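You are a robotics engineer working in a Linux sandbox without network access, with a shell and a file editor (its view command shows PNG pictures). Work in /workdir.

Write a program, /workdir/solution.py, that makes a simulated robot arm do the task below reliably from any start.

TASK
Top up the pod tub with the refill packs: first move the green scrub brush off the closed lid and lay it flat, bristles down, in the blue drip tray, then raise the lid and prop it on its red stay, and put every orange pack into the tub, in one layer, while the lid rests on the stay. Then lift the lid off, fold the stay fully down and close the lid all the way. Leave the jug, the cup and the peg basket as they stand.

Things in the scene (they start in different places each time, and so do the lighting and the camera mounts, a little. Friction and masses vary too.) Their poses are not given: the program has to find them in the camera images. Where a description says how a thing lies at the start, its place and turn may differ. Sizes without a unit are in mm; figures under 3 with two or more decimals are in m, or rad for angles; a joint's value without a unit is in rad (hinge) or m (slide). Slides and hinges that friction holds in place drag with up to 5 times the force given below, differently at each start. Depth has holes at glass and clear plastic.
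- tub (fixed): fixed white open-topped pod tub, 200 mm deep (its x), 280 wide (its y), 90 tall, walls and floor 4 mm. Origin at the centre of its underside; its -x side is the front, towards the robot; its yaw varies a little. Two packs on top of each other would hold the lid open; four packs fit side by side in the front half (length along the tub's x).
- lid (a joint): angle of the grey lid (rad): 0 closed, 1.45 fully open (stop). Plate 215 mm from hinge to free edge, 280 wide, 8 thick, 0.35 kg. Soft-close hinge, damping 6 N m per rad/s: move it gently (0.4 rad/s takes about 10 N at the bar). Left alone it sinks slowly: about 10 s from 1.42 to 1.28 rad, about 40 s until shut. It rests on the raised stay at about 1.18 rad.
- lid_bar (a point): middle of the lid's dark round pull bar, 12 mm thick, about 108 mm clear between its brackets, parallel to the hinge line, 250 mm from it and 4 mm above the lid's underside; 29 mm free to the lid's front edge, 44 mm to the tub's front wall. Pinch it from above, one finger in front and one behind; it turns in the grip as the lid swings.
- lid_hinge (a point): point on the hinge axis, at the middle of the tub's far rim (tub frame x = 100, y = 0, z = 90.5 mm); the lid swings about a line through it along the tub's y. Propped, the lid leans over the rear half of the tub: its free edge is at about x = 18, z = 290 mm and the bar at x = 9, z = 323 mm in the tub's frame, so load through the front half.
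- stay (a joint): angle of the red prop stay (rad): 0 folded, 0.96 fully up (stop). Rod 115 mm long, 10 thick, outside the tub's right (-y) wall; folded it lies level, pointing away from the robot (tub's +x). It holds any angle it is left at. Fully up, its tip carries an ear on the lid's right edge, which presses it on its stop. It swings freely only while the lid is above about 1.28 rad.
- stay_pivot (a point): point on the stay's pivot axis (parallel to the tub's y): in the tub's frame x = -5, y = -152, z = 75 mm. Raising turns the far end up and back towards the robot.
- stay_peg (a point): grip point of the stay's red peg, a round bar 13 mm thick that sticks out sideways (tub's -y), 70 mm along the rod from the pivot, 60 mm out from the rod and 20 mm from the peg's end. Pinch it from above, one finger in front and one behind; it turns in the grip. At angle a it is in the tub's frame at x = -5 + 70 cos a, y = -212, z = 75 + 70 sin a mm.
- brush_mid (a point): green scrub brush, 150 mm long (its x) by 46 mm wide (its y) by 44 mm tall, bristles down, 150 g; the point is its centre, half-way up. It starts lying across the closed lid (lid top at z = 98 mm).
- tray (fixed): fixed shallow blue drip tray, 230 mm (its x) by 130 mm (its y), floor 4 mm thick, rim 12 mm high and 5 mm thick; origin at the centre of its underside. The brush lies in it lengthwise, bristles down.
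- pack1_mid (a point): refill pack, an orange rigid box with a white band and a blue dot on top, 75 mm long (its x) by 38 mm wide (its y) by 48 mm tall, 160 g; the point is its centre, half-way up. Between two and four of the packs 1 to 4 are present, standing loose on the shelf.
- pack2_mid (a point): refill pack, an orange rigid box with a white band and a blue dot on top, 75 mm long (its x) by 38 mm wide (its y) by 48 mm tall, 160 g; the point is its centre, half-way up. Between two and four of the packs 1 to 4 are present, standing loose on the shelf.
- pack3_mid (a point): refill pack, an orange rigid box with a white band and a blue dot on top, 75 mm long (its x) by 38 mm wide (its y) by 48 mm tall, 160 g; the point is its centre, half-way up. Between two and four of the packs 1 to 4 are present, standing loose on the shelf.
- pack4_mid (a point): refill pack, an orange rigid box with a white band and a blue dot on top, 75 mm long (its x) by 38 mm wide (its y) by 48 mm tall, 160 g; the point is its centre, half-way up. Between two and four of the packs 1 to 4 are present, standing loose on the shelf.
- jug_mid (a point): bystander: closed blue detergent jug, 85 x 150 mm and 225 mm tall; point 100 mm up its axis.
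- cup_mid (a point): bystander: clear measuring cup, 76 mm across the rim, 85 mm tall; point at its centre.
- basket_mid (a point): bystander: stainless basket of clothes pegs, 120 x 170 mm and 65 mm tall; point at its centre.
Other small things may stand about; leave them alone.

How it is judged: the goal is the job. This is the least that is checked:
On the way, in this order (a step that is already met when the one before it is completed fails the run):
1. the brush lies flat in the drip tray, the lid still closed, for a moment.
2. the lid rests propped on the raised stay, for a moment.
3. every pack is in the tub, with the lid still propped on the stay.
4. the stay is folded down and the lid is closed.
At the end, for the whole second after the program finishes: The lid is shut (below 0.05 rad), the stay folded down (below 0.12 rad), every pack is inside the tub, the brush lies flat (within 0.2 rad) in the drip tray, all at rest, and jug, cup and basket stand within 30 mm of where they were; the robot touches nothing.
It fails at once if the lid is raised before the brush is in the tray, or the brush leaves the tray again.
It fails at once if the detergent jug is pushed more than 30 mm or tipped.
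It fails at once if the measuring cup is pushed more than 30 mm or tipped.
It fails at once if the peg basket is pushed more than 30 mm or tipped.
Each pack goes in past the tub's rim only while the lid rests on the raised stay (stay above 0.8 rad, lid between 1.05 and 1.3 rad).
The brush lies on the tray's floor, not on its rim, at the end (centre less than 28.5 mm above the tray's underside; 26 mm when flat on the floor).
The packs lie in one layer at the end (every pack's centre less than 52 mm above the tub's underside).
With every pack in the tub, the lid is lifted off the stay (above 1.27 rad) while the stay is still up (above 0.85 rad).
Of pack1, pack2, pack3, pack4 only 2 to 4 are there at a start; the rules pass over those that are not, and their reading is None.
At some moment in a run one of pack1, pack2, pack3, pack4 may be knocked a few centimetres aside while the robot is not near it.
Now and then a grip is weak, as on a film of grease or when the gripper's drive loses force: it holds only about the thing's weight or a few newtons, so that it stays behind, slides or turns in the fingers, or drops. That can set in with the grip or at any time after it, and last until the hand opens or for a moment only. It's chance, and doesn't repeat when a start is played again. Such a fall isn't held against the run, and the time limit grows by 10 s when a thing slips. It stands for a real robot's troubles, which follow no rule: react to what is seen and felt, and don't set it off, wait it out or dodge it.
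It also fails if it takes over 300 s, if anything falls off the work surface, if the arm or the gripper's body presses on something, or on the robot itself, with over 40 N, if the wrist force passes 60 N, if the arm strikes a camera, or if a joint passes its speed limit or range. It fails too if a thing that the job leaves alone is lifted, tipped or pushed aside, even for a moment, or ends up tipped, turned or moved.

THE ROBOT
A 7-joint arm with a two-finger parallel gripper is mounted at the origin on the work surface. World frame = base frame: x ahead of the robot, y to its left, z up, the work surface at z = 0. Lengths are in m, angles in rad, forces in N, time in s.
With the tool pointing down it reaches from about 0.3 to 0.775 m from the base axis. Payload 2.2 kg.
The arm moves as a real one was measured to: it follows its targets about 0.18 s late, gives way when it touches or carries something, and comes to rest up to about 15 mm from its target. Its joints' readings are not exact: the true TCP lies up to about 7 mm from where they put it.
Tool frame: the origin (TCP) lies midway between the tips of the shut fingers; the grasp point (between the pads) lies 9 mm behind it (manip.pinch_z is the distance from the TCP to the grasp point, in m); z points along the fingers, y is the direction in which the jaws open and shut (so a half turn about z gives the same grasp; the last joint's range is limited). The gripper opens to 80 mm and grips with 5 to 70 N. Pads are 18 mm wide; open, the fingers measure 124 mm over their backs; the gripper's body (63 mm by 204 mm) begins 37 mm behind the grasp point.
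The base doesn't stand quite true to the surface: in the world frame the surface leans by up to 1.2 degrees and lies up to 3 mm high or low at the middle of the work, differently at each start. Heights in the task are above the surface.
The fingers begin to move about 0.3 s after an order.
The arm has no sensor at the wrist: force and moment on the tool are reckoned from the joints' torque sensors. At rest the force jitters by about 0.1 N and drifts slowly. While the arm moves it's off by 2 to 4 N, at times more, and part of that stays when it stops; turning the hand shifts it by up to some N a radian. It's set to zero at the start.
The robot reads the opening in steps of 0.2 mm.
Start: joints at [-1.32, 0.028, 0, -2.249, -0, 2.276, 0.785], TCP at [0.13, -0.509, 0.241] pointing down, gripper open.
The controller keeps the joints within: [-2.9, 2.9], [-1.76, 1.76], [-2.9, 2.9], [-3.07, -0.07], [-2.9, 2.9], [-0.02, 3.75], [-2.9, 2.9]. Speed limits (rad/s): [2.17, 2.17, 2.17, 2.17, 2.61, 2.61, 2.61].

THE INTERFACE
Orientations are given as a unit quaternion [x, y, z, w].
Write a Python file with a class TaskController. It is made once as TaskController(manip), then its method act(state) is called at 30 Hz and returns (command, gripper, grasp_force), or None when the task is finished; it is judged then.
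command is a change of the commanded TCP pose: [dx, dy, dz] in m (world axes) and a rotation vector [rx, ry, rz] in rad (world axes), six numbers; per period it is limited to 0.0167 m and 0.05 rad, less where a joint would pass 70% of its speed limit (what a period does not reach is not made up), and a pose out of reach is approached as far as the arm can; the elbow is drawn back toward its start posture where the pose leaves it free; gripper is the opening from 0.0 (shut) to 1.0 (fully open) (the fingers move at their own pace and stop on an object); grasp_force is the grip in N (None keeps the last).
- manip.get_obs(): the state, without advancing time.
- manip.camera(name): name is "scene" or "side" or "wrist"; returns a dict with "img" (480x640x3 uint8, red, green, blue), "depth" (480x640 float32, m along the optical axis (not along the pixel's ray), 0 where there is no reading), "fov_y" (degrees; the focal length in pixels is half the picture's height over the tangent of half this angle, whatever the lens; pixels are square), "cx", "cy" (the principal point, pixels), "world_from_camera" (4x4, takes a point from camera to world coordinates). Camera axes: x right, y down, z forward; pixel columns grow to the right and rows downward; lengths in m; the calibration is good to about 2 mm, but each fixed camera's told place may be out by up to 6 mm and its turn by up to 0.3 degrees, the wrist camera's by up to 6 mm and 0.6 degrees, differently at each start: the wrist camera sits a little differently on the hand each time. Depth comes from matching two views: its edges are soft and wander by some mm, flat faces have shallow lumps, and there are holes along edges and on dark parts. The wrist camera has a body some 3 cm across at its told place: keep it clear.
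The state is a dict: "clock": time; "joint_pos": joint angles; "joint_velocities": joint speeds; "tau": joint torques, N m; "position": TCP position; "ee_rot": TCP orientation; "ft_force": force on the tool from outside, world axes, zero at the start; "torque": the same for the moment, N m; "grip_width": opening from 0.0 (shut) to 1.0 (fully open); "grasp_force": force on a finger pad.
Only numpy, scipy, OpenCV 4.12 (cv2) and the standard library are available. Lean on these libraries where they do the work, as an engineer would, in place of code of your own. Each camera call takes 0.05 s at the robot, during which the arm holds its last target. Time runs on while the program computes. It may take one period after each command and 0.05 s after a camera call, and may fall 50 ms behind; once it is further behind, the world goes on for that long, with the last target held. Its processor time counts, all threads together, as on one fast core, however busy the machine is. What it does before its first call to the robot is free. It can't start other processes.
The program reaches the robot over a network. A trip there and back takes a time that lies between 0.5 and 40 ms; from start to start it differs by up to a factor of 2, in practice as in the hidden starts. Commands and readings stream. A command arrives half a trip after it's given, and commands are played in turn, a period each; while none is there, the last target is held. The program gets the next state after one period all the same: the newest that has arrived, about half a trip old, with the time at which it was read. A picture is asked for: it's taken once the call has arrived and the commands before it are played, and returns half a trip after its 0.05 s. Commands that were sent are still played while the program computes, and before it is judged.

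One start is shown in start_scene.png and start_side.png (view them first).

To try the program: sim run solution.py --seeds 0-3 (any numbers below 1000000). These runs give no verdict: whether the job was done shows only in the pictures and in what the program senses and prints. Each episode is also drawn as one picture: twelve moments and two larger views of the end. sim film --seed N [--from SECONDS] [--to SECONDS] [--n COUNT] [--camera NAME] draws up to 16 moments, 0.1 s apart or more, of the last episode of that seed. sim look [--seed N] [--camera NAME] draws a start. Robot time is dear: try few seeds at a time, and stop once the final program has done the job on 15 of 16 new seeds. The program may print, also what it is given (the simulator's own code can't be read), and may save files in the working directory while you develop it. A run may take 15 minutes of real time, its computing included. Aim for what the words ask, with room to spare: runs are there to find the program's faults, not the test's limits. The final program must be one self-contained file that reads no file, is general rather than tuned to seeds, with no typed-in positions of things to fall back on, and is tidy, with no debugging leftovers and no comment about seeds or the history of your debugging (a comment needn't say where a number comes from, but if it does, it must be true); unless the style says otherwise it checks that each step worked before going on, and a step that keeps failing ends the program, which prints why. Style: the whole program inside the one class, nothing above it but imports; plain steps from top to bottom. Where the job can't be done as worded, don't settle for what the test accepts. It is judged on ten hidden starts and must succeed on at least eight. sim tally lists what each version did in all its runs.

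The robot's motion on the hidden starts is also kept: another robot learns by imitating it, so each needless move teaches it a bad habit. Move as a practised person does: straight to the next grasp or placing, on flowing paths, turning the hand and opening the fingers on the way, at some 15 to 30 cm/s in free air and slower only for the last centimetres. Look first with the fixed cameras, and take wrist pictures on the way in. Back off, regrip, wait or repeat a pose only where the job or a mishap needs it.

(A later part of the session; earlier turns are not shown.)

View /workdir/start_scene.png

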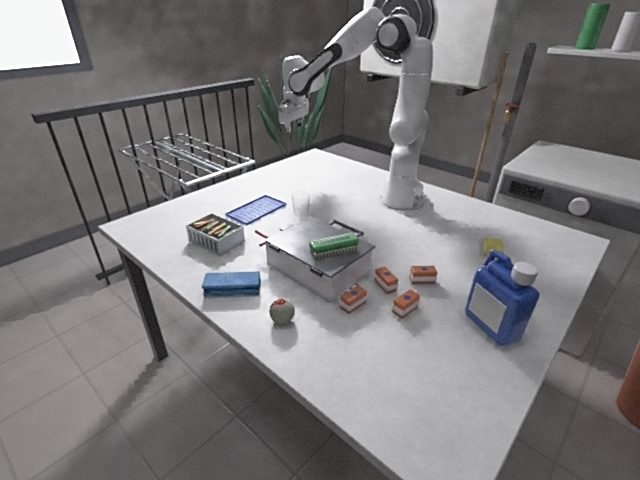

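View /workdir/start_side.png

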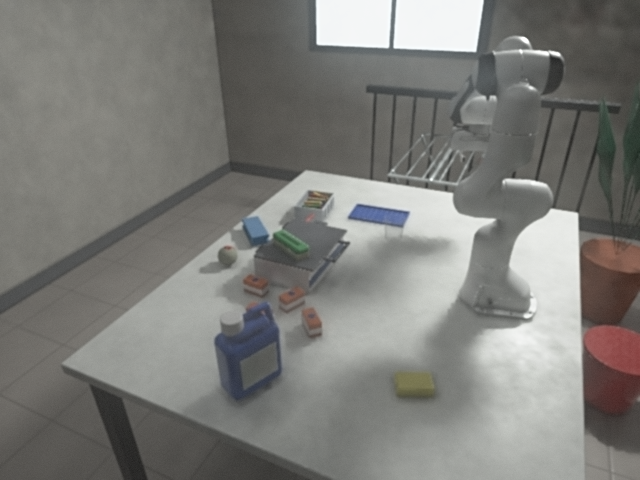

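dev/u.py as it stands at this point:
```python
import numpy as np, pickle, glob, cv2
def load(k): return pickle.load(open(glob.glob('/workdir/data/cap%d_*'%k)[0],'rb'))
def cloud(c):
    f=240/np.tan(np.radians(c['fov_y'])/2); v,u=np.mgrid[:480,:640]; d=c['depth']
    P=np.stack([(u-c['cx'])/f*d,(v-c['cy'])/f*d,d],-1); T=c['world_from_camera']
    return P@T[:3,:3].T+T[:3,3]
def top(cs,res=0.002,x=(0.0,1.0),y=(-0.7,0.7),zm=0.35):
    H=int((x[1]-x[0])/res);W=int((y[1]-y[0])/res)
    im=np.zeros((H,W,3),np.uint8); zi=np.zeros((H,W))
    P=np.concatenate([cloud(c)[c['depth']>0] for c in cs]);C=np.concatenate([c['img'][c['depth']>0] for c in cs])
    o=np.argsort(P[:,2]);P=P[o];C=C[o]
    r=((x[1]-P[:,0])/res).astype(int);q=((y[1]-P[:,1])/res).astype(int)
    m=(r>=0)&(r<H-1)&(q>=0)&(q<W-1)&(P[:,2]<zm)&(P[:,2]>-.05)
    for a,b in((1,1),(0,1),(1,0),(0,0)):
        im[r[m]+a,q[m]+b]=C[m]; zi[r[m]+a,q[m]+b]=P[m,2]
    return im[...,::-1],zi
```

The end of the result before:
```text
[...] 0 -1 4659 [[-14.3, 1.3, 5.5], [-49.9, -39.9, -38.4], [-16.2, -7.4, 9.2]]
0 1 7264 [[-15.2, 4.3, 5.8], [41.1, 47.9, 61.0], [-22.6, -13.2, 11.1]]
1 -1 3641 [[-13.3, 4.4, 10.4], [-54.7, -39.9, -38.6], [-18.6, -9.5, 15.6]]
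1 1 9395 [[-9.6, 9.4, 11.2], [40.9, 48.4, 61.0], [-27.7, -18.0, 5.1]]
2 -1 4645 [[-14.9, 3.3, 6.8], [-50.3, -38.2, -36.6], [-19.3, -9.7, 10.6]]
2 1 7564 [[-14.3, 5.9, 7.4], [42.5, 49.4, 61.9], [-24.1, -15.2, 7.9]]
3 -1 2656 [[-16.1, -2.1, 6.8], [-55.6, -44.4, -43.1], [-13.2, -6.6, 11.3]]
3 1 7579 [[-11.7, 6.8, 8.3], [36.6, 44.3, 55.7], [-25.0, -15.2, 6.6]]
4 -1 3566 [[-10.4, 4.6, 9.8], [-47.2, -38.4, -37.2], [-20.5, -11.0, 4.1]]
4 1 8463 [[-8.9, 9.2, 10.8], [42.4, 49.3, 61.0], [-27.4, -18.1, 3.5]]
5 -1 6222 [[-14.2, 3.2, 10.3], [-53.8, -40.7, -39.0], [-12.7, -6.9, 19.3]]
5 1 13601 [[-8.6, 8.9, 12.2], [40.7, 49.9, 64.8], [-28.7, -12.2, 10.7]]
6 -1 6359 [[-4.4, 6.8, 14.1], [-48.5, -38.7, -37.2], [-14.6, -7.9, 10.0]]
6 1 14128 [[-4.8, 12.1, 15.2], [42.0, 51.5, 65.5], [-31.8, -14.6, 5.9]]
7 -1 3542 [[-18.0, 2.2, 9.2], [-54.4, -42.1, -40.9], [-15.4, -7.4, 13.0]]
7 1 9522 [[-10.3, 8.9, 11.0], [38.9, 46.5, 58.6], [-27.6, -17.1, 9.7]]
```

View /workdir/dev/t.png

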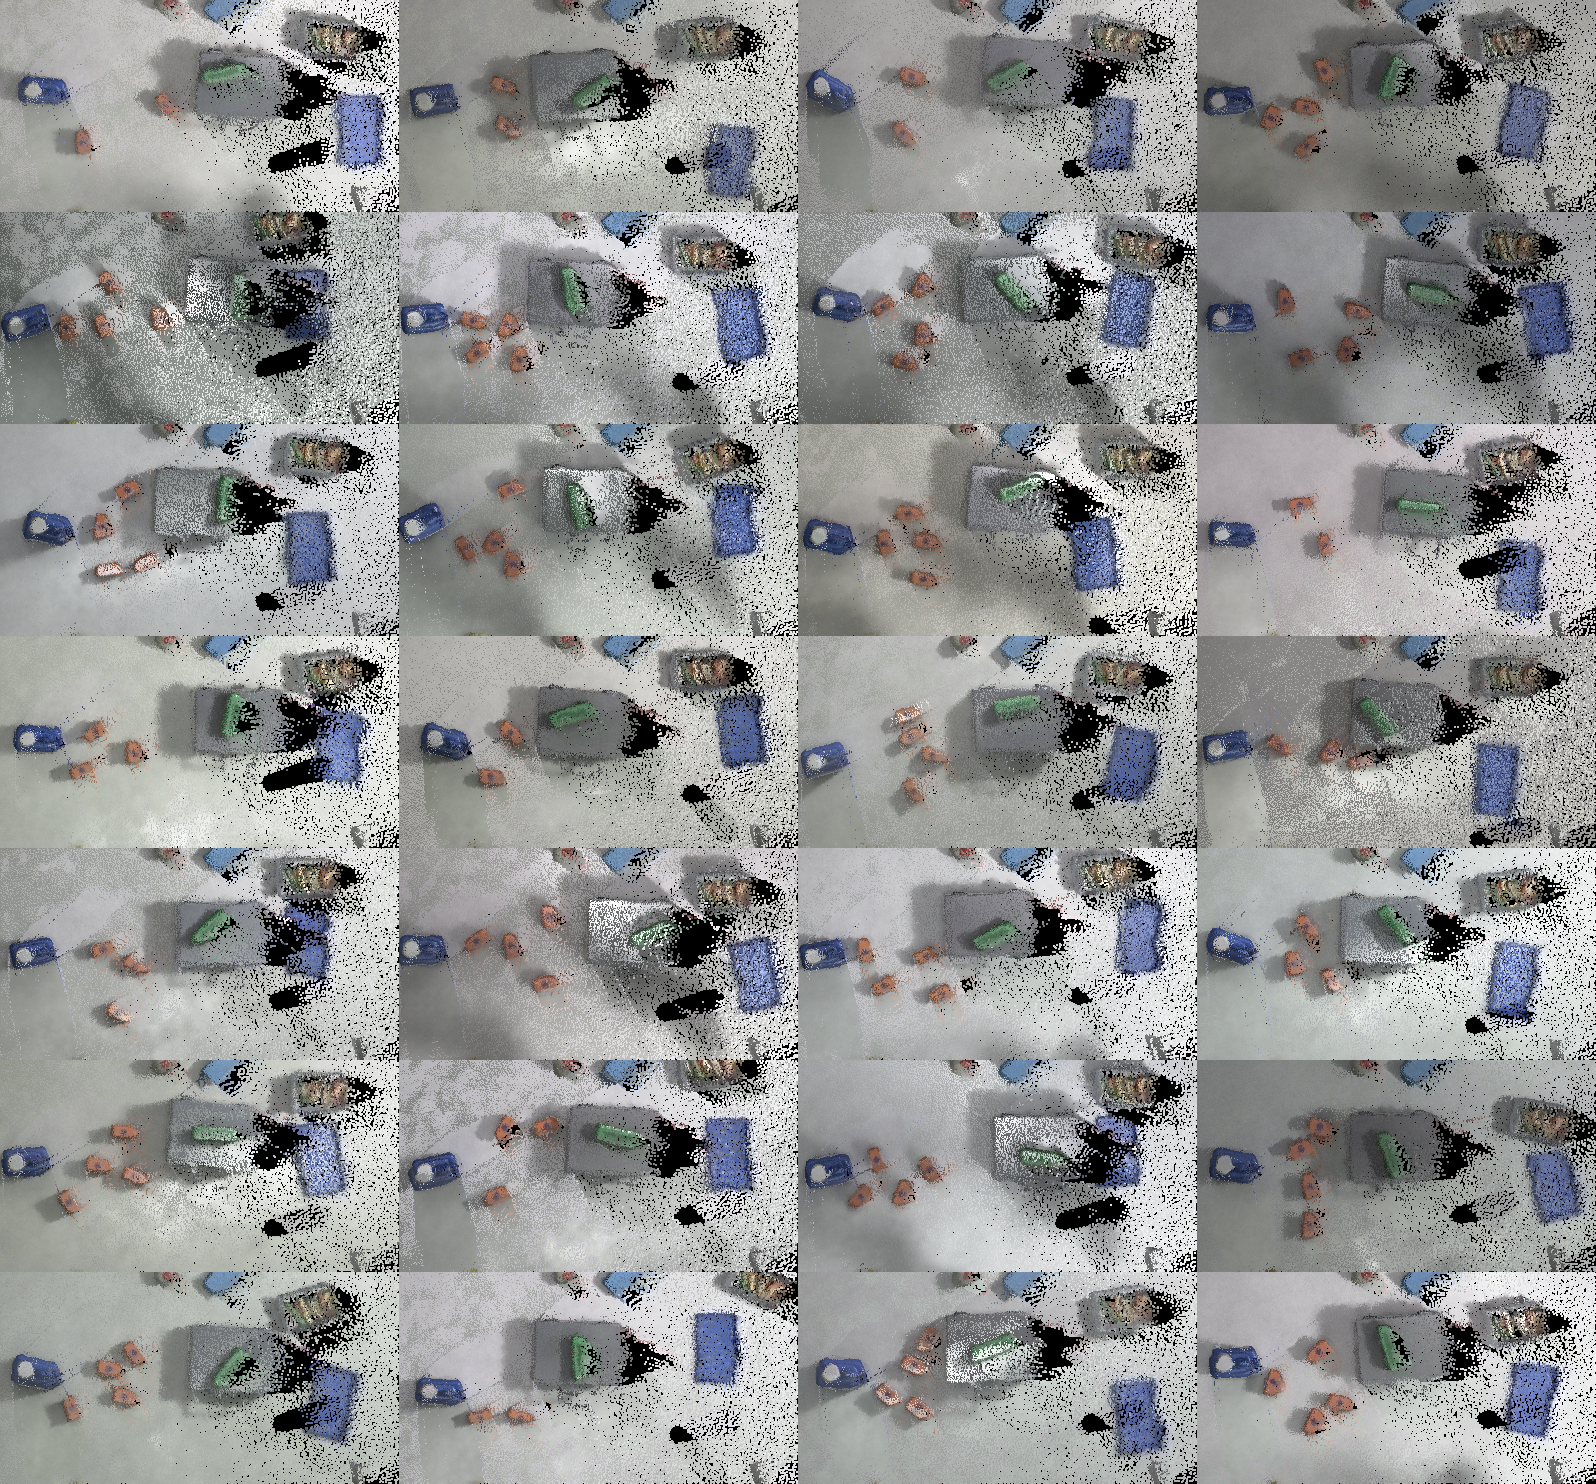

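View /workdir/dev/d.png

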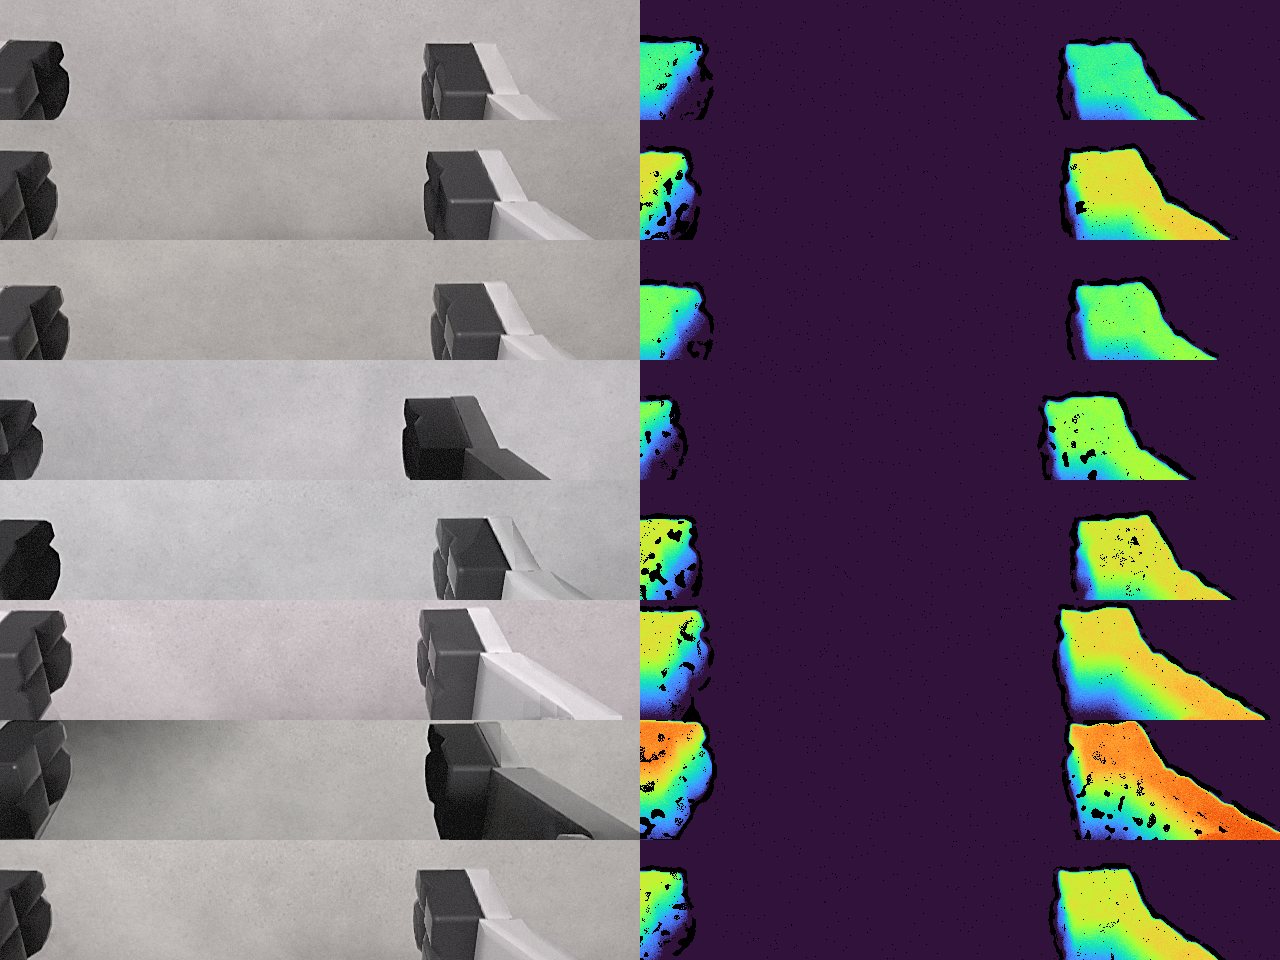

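```bash
cd /workdir/dev; cat > f.py <<'E'
from u import *
from scipy.spatial.transform import Rotation as R
A=[]
for k in range(36):
    d=load(k);c=d['wrist'];st=d['st'];Rm=R.from_quat(st['ee_rot']).as_matrix()
    P=(cloud(c)-st['position'])@Rm
    m=(c['depth']>0)&(c['depth']<.15)
    Q=P[m]; Rr=Q[Q[:,1]>0]; L=Q[Q[:,1]<0]
    x=np.percentile(Rr[:,0],70)
    F=Rr[Rr[:,0]>x-.002]; z=np.percentile(F[:,2],99)
    Ft=F[F[:,2]>z-.008]
    FL=L[(L[:,0]>np.percentile(L[:,0],85)-.002)]
    zl=np.percentile(FL[:,2],99);FL=FL[FL[:,2]>zl-.008]
    yr=np.percentile(Ft[:,1],2); yl=np.percentile(FL[:,1],98)
    A.append([np.median(Ft[:,0]),np.median(FL[:,0]),z,zl,yr,yl,(yr+yl)/2,yr-yl,np.percentile(Ft[:,1],98)-yr])
    if k in(5,6):
        print([(round(-1000*zz),round(1000*(np.percentile(F[abs(F[:,2]-z-zz)<.001,1],99)-yr),1)) for zz in -np.arange(.001,.03,.003)])
A=np.array(A)*1000
np.set_printoptions(precision=1,suppress=True,linewidth=150);print(A);print(A.mean(0),A.std(0))
E
python3 f.py
python3 -c "
from u import *
o=[]
for k in (12,16,22,25,34,5):
    d=load(k); o.append(np.hstack([cv2.resize(d['scene']['img'][170:350,200:520,::-1],None,fx=2,fy=2),cv2.resize(d['side']['img'][190:370,170:490,::-1],None,fx=2,fy=2)]))
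cv2.imwrite('s.png',np.vstack(o))"
```

View /workdir/dev/s.png

```text
[(1, np.float64(14.0)), (4, np.float64(13.9)), (7, np.float64(13.3)), (10, np.float64(13.5)), (13, np.float64(15.0)), (16, np.float64(17.8)), (19, np.float64(20.1)), (22, np.float64(21.8)), (25, np.float64(24.6)), (28, np.float64(25.6))]
[(1, np.float64(14.4)), (4, np.float64(13.6)), (7, np.float64(13.8)), (10, np.float64(13.7)), (13, np.float64(14.7)), (16, np.float64(18.1)), (19, np.float64(19.1)), (22, np.float64(22.3)), (25, np.float64(23.4)), (28, np.float64(24.9))]
[[  4.5   4.6  -1.9  -0.9  41.2 -38.5   1.3  79.7  13.3]
 [  9.8   9.5  -4.9  -3.7  41.  -38.8   1.1  79.8  13.1]
 [  6.1   5.9  -4.2  -3.7  43.2 -36.7   3.3  79.9  13.2]
 [  7.    5.3  -3.3  -0.3  36.6 -43.1  -3.2  79.7  13.8]
 [  9.5   9.   -6.7  -5.2  42.7 -37.6   2.6  80.3  13.4]
 [ 10.2   9.6   1.7   3.5  40.7 -39.3   0.7  80.   13.5]
 [ 13.1  13.4  -0.4   2.   41.9 -37.3   2.3  79.3  13.5]
 [  9.2   8.3  -3.8  -1.2  39.1 -41.   -0.9  80.1  13.3]
 [  4.6   4.4  -1.4   0.5  42.2 -37.8   2.2  80.   13.1]
 [  8.1   7.8  -4.3  -1.8  37.9 -41.3  -1.7  79.2  13.7]
 [  5.8   5.4   0.1   1.3  36.9 -42.5  -2.8  79.5  13.3]
 [  9.    8.7  -4.1  -2.9  42.6 -37.1   2.8  79.7  13.8]
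 [ 11.2  10.5  -5.8  -3.4  40.6 -39.2   0.7  79.8  13.5]
 [  8.9   8.7  -5.1  -3.7  43.6 -36.7   3.4  80.3  13.4]
 [  6.4   6.3  -3.4  -2.9  42.  -37.8   2.1  79.8  13.7]
 [ 10.6   7.5  -6.2  -3.   35.3 -44.1  -4.4  79.4  13.7]
 [ 12.7  11.3  -6.   -2.3  39.5 -40.2  -0.4  79.7  13.4]
 [  6.1   5.9  -5.5  -3.9  39.3 -40.2  -0.4  79.6  13.5]
 [  5.8   5.9  -6.1  -5.3  41.6 -38.5   1.5  80.1  13.3]
 [  7.2   7.6  -2.6  -1.1  37.7 -41.3  -1.8  78.9  13.5]
 [  9.5   9.   -4.5  -3.5  41.2 -39.3   1.   80.5  13.5]
 [ 10.9  10.   -3.9  -1.2  40.4 -39.5   0.4  79.9  13.8]
 [  7.2   6.5  -1.5   0.1  40.9 -38.4   1.2  79.3  13.6]
 [  8.3   8.3  -7.3  -6.   41.  -38.7   1.2  79.7  13.3]
 [ 13.7  11.8  -0.6   3.6  36.2 -43.5  -3.6  79.7  13.5]
 [  6.5   5.4  -3.2  -1.4  37.6 -42.3  -2.4  79.9  12.8]
 [  4.3   4.5  -3.6  -3.   39.6 -40.6  -0.5  80.1  13.7]
 [  9.3   9.   -0.7   1.1  43.7 -35.9   3.9  79.6  13.6]
 [ 11.2  10.7  -0.7   3.   38.  -41.9  -2.   79.9  13. ]
 [  6.3   5.4  -5.3  -4.7  41.2 -38.9   1.1  80.1  13.5]
 [  5.2   5.    0.5   0.6  40.9 -39.    0.9  79.9  13.3]
 [ 12.   12.5  -3.4  -1.   44.4 -35.4   4.5  79.7  13.9]
 [ 14.   14.6  -1.5   0.8  41.  -38.7   1.2  79.6  13.8]
 [  9.7  10.1  -4.9  -3.8  40.1 -39.5   0.3  79.7  13.5]
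 [  5.9   5.3  -3.9  -1.7  37.8 -41.8  -2.   79.7  13.5]
 [  5.4   4.7   1.4   1.5  41.8 -37.9   2.   79.7  14. ]]
[  8.5   8.   -3.2  -1.5  40.3 -39.5   0.4  79.8  13.5] [2.7 2.7 2.3 2.5 2.2 2.1 2.2 0.3 0.3]
```

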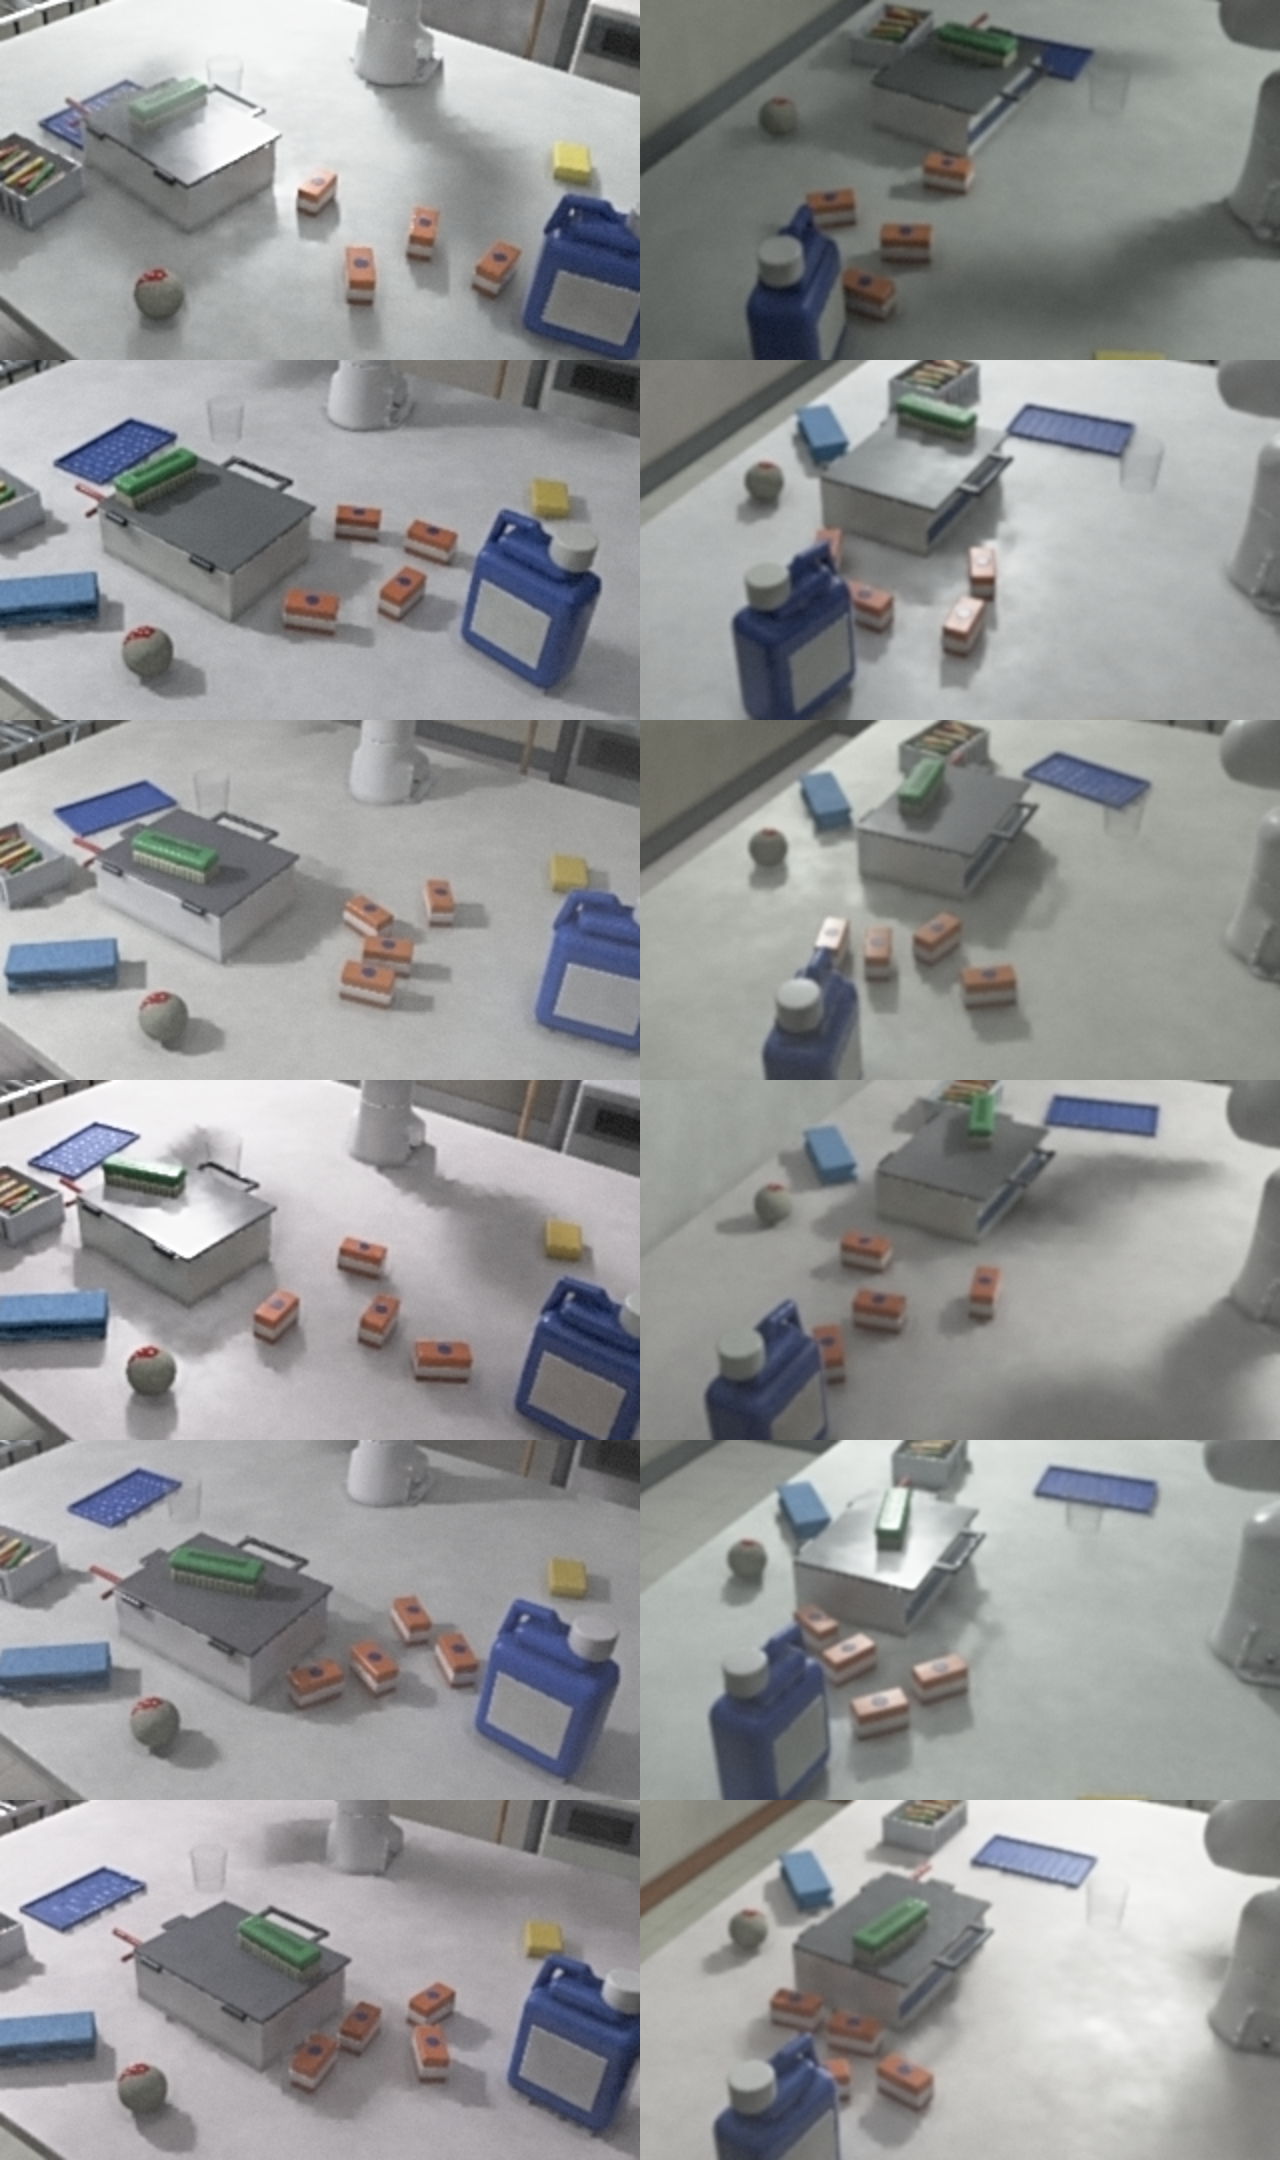

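```bash
cd /workdir/dev; cat > per.py <<'E'
import cv2
import numpy as np
from scipy.optimize import least_squares
from scipy.spatial.transform import Rotation


class Per:
    @staticmethod
    def frame(x=0.0, y=0.0, z=0.0, yaw=0.0):
        c, s = np.cos(yaw), np.sin(yaw)
        return np.array([[c, -s, 0, x], [s, c, 0, y], [0, 0, 1, z], [0, 0, 0, 1.0]])

    @staticmethod
    def apply(frame, points):
        return np.asarray(points) @ frame[:3, :3].T + frame[:3, 3]

    @staticmethod
    def within(frame, points):
        return (np.asarray(points) - frame[:3, 3]) @ frame[:3, :3]

    @staticmethod
    def heading(frame):
        return np.arctan2(frame[1, 0], frame[0, 0])

    def unpack(self, shot, pose, step):
        focal = 240 / np.tan(np.radians(shot["fov_y"]) / 2) / step
        cx, cy = shot["cx"] / step, shot["cy"] / step
        depth = shot["depth"][::step, ::step]
        depth = np.where(depth > 0, depth, np.nan).astype(np.float32)
        v, u = np.indices(depth.shape, dtype=np.float32)
        local = np.dstack([(u - cx) / focal * depth, (v - cy) / focal * depth, depth]).astype(np.float32)
        hsv = cv2.cvtColor(cv2.blur(shot["img"], (3, 3))[::step, ::step], cv2.COLOR_RGB2HSV)
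        return {"points": cv2.transform(local, pose[:3]), "hsv": hsv, "pose": pose, "lens": (focal, cx, cy)}

    def coloured(self, view, name):
        hue, sat, val = cv2.split(view["hsv"])
        low, high, least = {"orange": (4, 19, 95), "green": (48, 80, 70), "blue": (106, 125, 90), "red": (172, 4, 100)}[name]
        band = (hue >= low) & (hue <= high) if low < high else (hue >= low) | (hue <= high)
        return band & (sat > least) & (val > 30)

    def level_with(self, points):
        p = points[np.isfinite(points[..., 2])]
        p = p[(np.abs(p[:, 2]) < 0.035) & (np.hypot(p[:, 0] - 0.45, p[:, 1]) < 0.55)].astype(float)
        rows, keep = np.c_[p[:, :2], np.ones(len(p))], np.ones(len(p), bool)
        for band in (0.012, 0.007, 0.005, 0.004):
            plane = np.linalg.lstsq(rows[keep], p[keep, 2], rcond=None)[0]
            keep = np.abs(rows @ plane - p[:, 2]) < band
        return plane

    def levelling(self, plane):
        frame = np.eye(4)
        frame[:3, :3] = Rotation.from_rotvec([-plane[1], plane[0], 0]).as_matrix()
        frame[2, 3] = -plane[2]
        return frame

    def evidence(self, views, centre, half, cell, tolerance, colour=None):
        """Map of a level square round centre: +1 where a surface is seen at that height, -1 where the view passes through."""
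        steps = np.arange(-half, half + cell / 2, cell, dtype=np.float32)
        grid = np.dstack(np.broadcast_arrays(centre[0] + steps[None], centre[1] + steps[:, None], centre[2])).astype(np.float32)
        total = np.zeros(grid.shape[:2], np.float32)
        for view in views:
            focal, cx, cy = view["lens"]
            p = cv2.transform(grid, np.linalg.inv(view["pose"])[:3])
            far = np.maximum(p[..., 2], 1e-3)
            u, v = (p[..., 0] / far * focal + cx).astype(np.float32), (p[..., 1] / far * focal + cy).astype(np.float32)
            above = view["points"][..., 2] - centre[2]
            there = np.abs(above) < tolerance
            score = there.astype(np.float32) - (above < -tolerance)
            if colour:
                score[there & ~self.coloured(view, colour)] = -1
            total += cv2.remap(score.astype(np.float32), u, v, cv2.INTER_LINEAR)
        return total

    def fit_rectangle(self, chart, centre, cell, size, yaws, reach=None):
        n = len(chart)
        mid = (n - 1) / 2
        box = tuple(2 * int(round((s / cell - 1) / 2)) + 1 for s in size)
        v, u = np.indices(chart.shape)
        near = (np.hypot(u - mid, v - mid) * cell <= (reach or np.inf)).astype(np.uint8)

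        def best(yaw):
            turned = cv2.warpAffine(chart, cv2.getRotationMatrix2D((mid, mid), np.degrees(yaw), 1), (n, n))
            score = cv2.GaussianBlur(cv2.blur(turned, box, borderType=cv2.BORDER_CONSTANT), (0, 0), 2)
            _, top, _, at = cv2.minMaxLoc(score, near)
            return top, yaw, at
        _, yaw, _ = max(best(y) for y in yaws)
        step = yaws[1] - yaws[0]
        fine = yaw + step * np.linspace(-1, 1, 7)
        found = [best(y) for y in fine]
        a, b, _ = np.polyfit(fine - yaw, [f[0] for f in found], 2)
        score, yaw, at = best(yaw + np.clip(-b / (2 * a), -step, step)) if a < 0 else max(found)
        offset = self.apply(self.frame(yaw=yaw), [(at[0] - mid) * cell, (at[1] - mid) * cell, 0])
        return self.frame(*(centre + offset), yaw), score

    def blobs(self, points, cell=0.01, least=1):
        """Split points into groups that hang together as seen from above, largest first."""
        if len(points) == 0:
            return []
        ij = ((points[:, :2] - points[:, :2].min(0)) / cell).astype(int)
        image = np.zeros(ij.max(0) + 1, np.uint8)
        image[ij[:, 0], ij[:, 1]] = 1
        count, labels = cv2.connectedComponents(image)
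        label = labels[ij[:, 0], ij[:, 1]]
        sizes = np.bincount(label, minlength=count)
        return [points[label == k] for k in np.argsort(-sizes) if sizes[k] >= least]

    def gather(self, views, low, high, colour=None):
        found = []
        for view in views:
            p = view["points"]
            keep = (p[..., 2] > low) & (p[..., 2] < high)
            p = p[keep & self.coloured(view, colour) if colour else keep]
            radius = np.hypot(p[:, 0], p[:, 1])
            found.append(p[(radius > 0.2) & (radius < 0.9) & (p[:, 0] > 0.05)])
        return np.concatenate(found).astype(float)

    def find_tub(self, views):
        top = self.blobs(self.gather(views, 0.088, 0.108))[0]
        centre = np.append(np.median(top[:, :2], axis=0), 0.098)
        chart = self.evidence(views, centre, 0.25, 0.004, 0.01)
        lid, _ = self.fit_rectangle(chart, centre, 0.004, (0.215, 0.28), np.linspace(-0.6, 0.6, 13))
        guess = lid @ self.frame(0.0075, 0, -0.098)
        walls = self.gather(views, 0.025, 0.07)
        def gap(pose, p):
            return (np.abs(self.within(self.frame(pose[0], pose[1], 0, pose[2]), p)[:, :2]) - (0.1, 0.14)).max(1)
        pose = [guess[0, 3], guess[1, 3], self.heading(guess)]
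        walls = walls[np.abs(gap(pose, walls)) < 0.02]
        pose = least_squares(gap, pose, args=(walls,), loss="cauchy", f_scale=0.004).x
        self.dbg=guess
        return self.frame(pose[0], pose[1], 0, pose[2])

    def find_tray(self, views):
        best = (None, 0)
        for blob in self.blobs(self.gather(views, -0.01, 0.018, "blue"), least=100)[:3]:
            centre = np.append(np.median(blob[:, :2], axis=0), 0.008)
            chart = self.evidence(views, centre, 0.2, 0.004, 0.016, "blue")
            best = max(best, self.fit_rectangle(chart, centre, 0.004, (0.23, 0.13), np.radians(np.arange(-90, 90, 10))), key=lambda f: f[1])
        return best

    def find_brush(self, views):
        blob = self.blobs(self.gather(views, 0.01, 0.2, "green"), least=30)[0]
        centre = np.append(np.median(blob[:, :2], axis=0), np.percentile(blob[:, 2], 75))
        chart = self.evidence(views, centre, 0.12, 0.003, 0.012)
        return self.fit_rectangle(chart, centre, 0.003, (0.15, 0.046), np.radians(np.arange(-90, 90, 10)))

    def find_packs(self, views):
        orange = self.gather(views, 0.02, 0.09, "orange")
        packs=[]
        for blob in self.blobs(orange, least=25):
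          while len(blob)>=25:
            seed = blob[np.argmin(np.linalg.norm(blob - np.median(blob, axis=0), axis=1))]
            near = blob[np.linalg.norm(blob[:, :2] - seed[:2], axis=1) < 0.04]
            centre = np.append(seed[:2], np.percentile(near[:, 2], 80))
            chart = self.evidence(views, centre, 0.09, 0.003, 0.009)
            pose, score = self.fit_rectangle(chart, centre, 0.003, (0.075, 0.038), np.radians(np.arange(-90, 90, 15)), 0.04)
            own = (np.abs(self.within(pose, blob)[:, :2]) < (0.052, 0.034)).all(1)
            packs.append((pose,score,own.sum()))
            blob = blob[~own & (np.linalg.norm(blob - seed, axis=1) > 0.02)]
        return packs
E
cat > t1.py <<'E'
from u import *
from per import Per
import time
cv2.setNumThreads(1)
p=Per(); ims=[]; out={}
for k in range(36):
    d=load(k); t=time.time(); views=[]
    for n in('scene','side'):
        T=d[n]['world_from_camera']; pl=p.level_with(p.unpack(d[n],T,6)['points'])
        d[n]['world_from_camera']=p.levelling(pl)@T
        views.append(p.unpack(d[n],d[n]['world_from_camera'],1))
    tub=p.find_tub(views); tray,ts=p.find_tray(views); br,bs=p.find_brush(views); t1=time.time(); pk=p.find_packs(views)
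    print(k,'%.2f %.2f'%(t1-t,time.time()-t1),'tub',np.round([*tub[:2,3],p.heading(tub)],3),np.round(p.within(tub,p.dbg[:3,3])[:2]*1000),round(p.heading(tub)-p.heading(p.dbg),3),'tray',np.round(p.within(tub,tray[:3,3])[:2]*1000),'%.2f %.2f'%(p.heading(tray),ts),'br %.3f %.2f'%(br[2,3],bs))
    print('    ',[(np.round(p.within(tub,a[:3,3])*1000).astype(int).tolist(),round(np.degrees(p.heading(a)-p.heading(tub))),round(s,2),int(n)) for a,s,n in pk])
    im,z=top([d['scene'],d['side']],res=.0033,x=(0.15,.85),y=(-.62,.7)); im=np.ascontiguousarray(im)
    for F,s in [(tub,(.2,.28)),(tray,(.23,.13)),(br,(.15,.046))]+[(a[0],(.075,.038)) for a in pk]:
        c=p.apply(F,np.array([[1,1,0],[1,-1,0],[-1,-1,0],[-1,1,0]])*[s[0]/2,s[1]/2,0])
        cv2.polylines(im,[np.c_[(.7-c[:,1])/.0033,(.85-c[:,0])/.0033].round().astype(np.int32)],True,(0,255,255))
    ims.append(im)
cv2.imwrite('t.png',np.vstack([np.hstack(ims[i:i+4]) for i in range(0,36,4)]))
E
OMP_NUM_THREADS=1 python3 t1.py
```

View /workdir/dev/t.png

```text
Traceback (most recent call last):
  File "/workdir/dev/t1.py", line 13, in <module>
    print(k,'%.2f %.2f'%(t1-t,time.time()-t1),'tub',np.round([*tub[:2,3],p.heading(tub)],3),np.round(p.within(tub,p.dbg[:3,3])[:2]*1000),round(p.heading(tub)-p.heading(p.dbg),3),'tray',np.round(p.within(tub,tray[:3,3])[:2]*1000),'%.2f %.2f'%(p.heading(tray),ts),'br %.3f %.2f'%(br[2,3],bs))
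                                                                                                                                                                                                               ~~~~^^^^^^
TypeError: 'NoneType' object is not subscriptable
```

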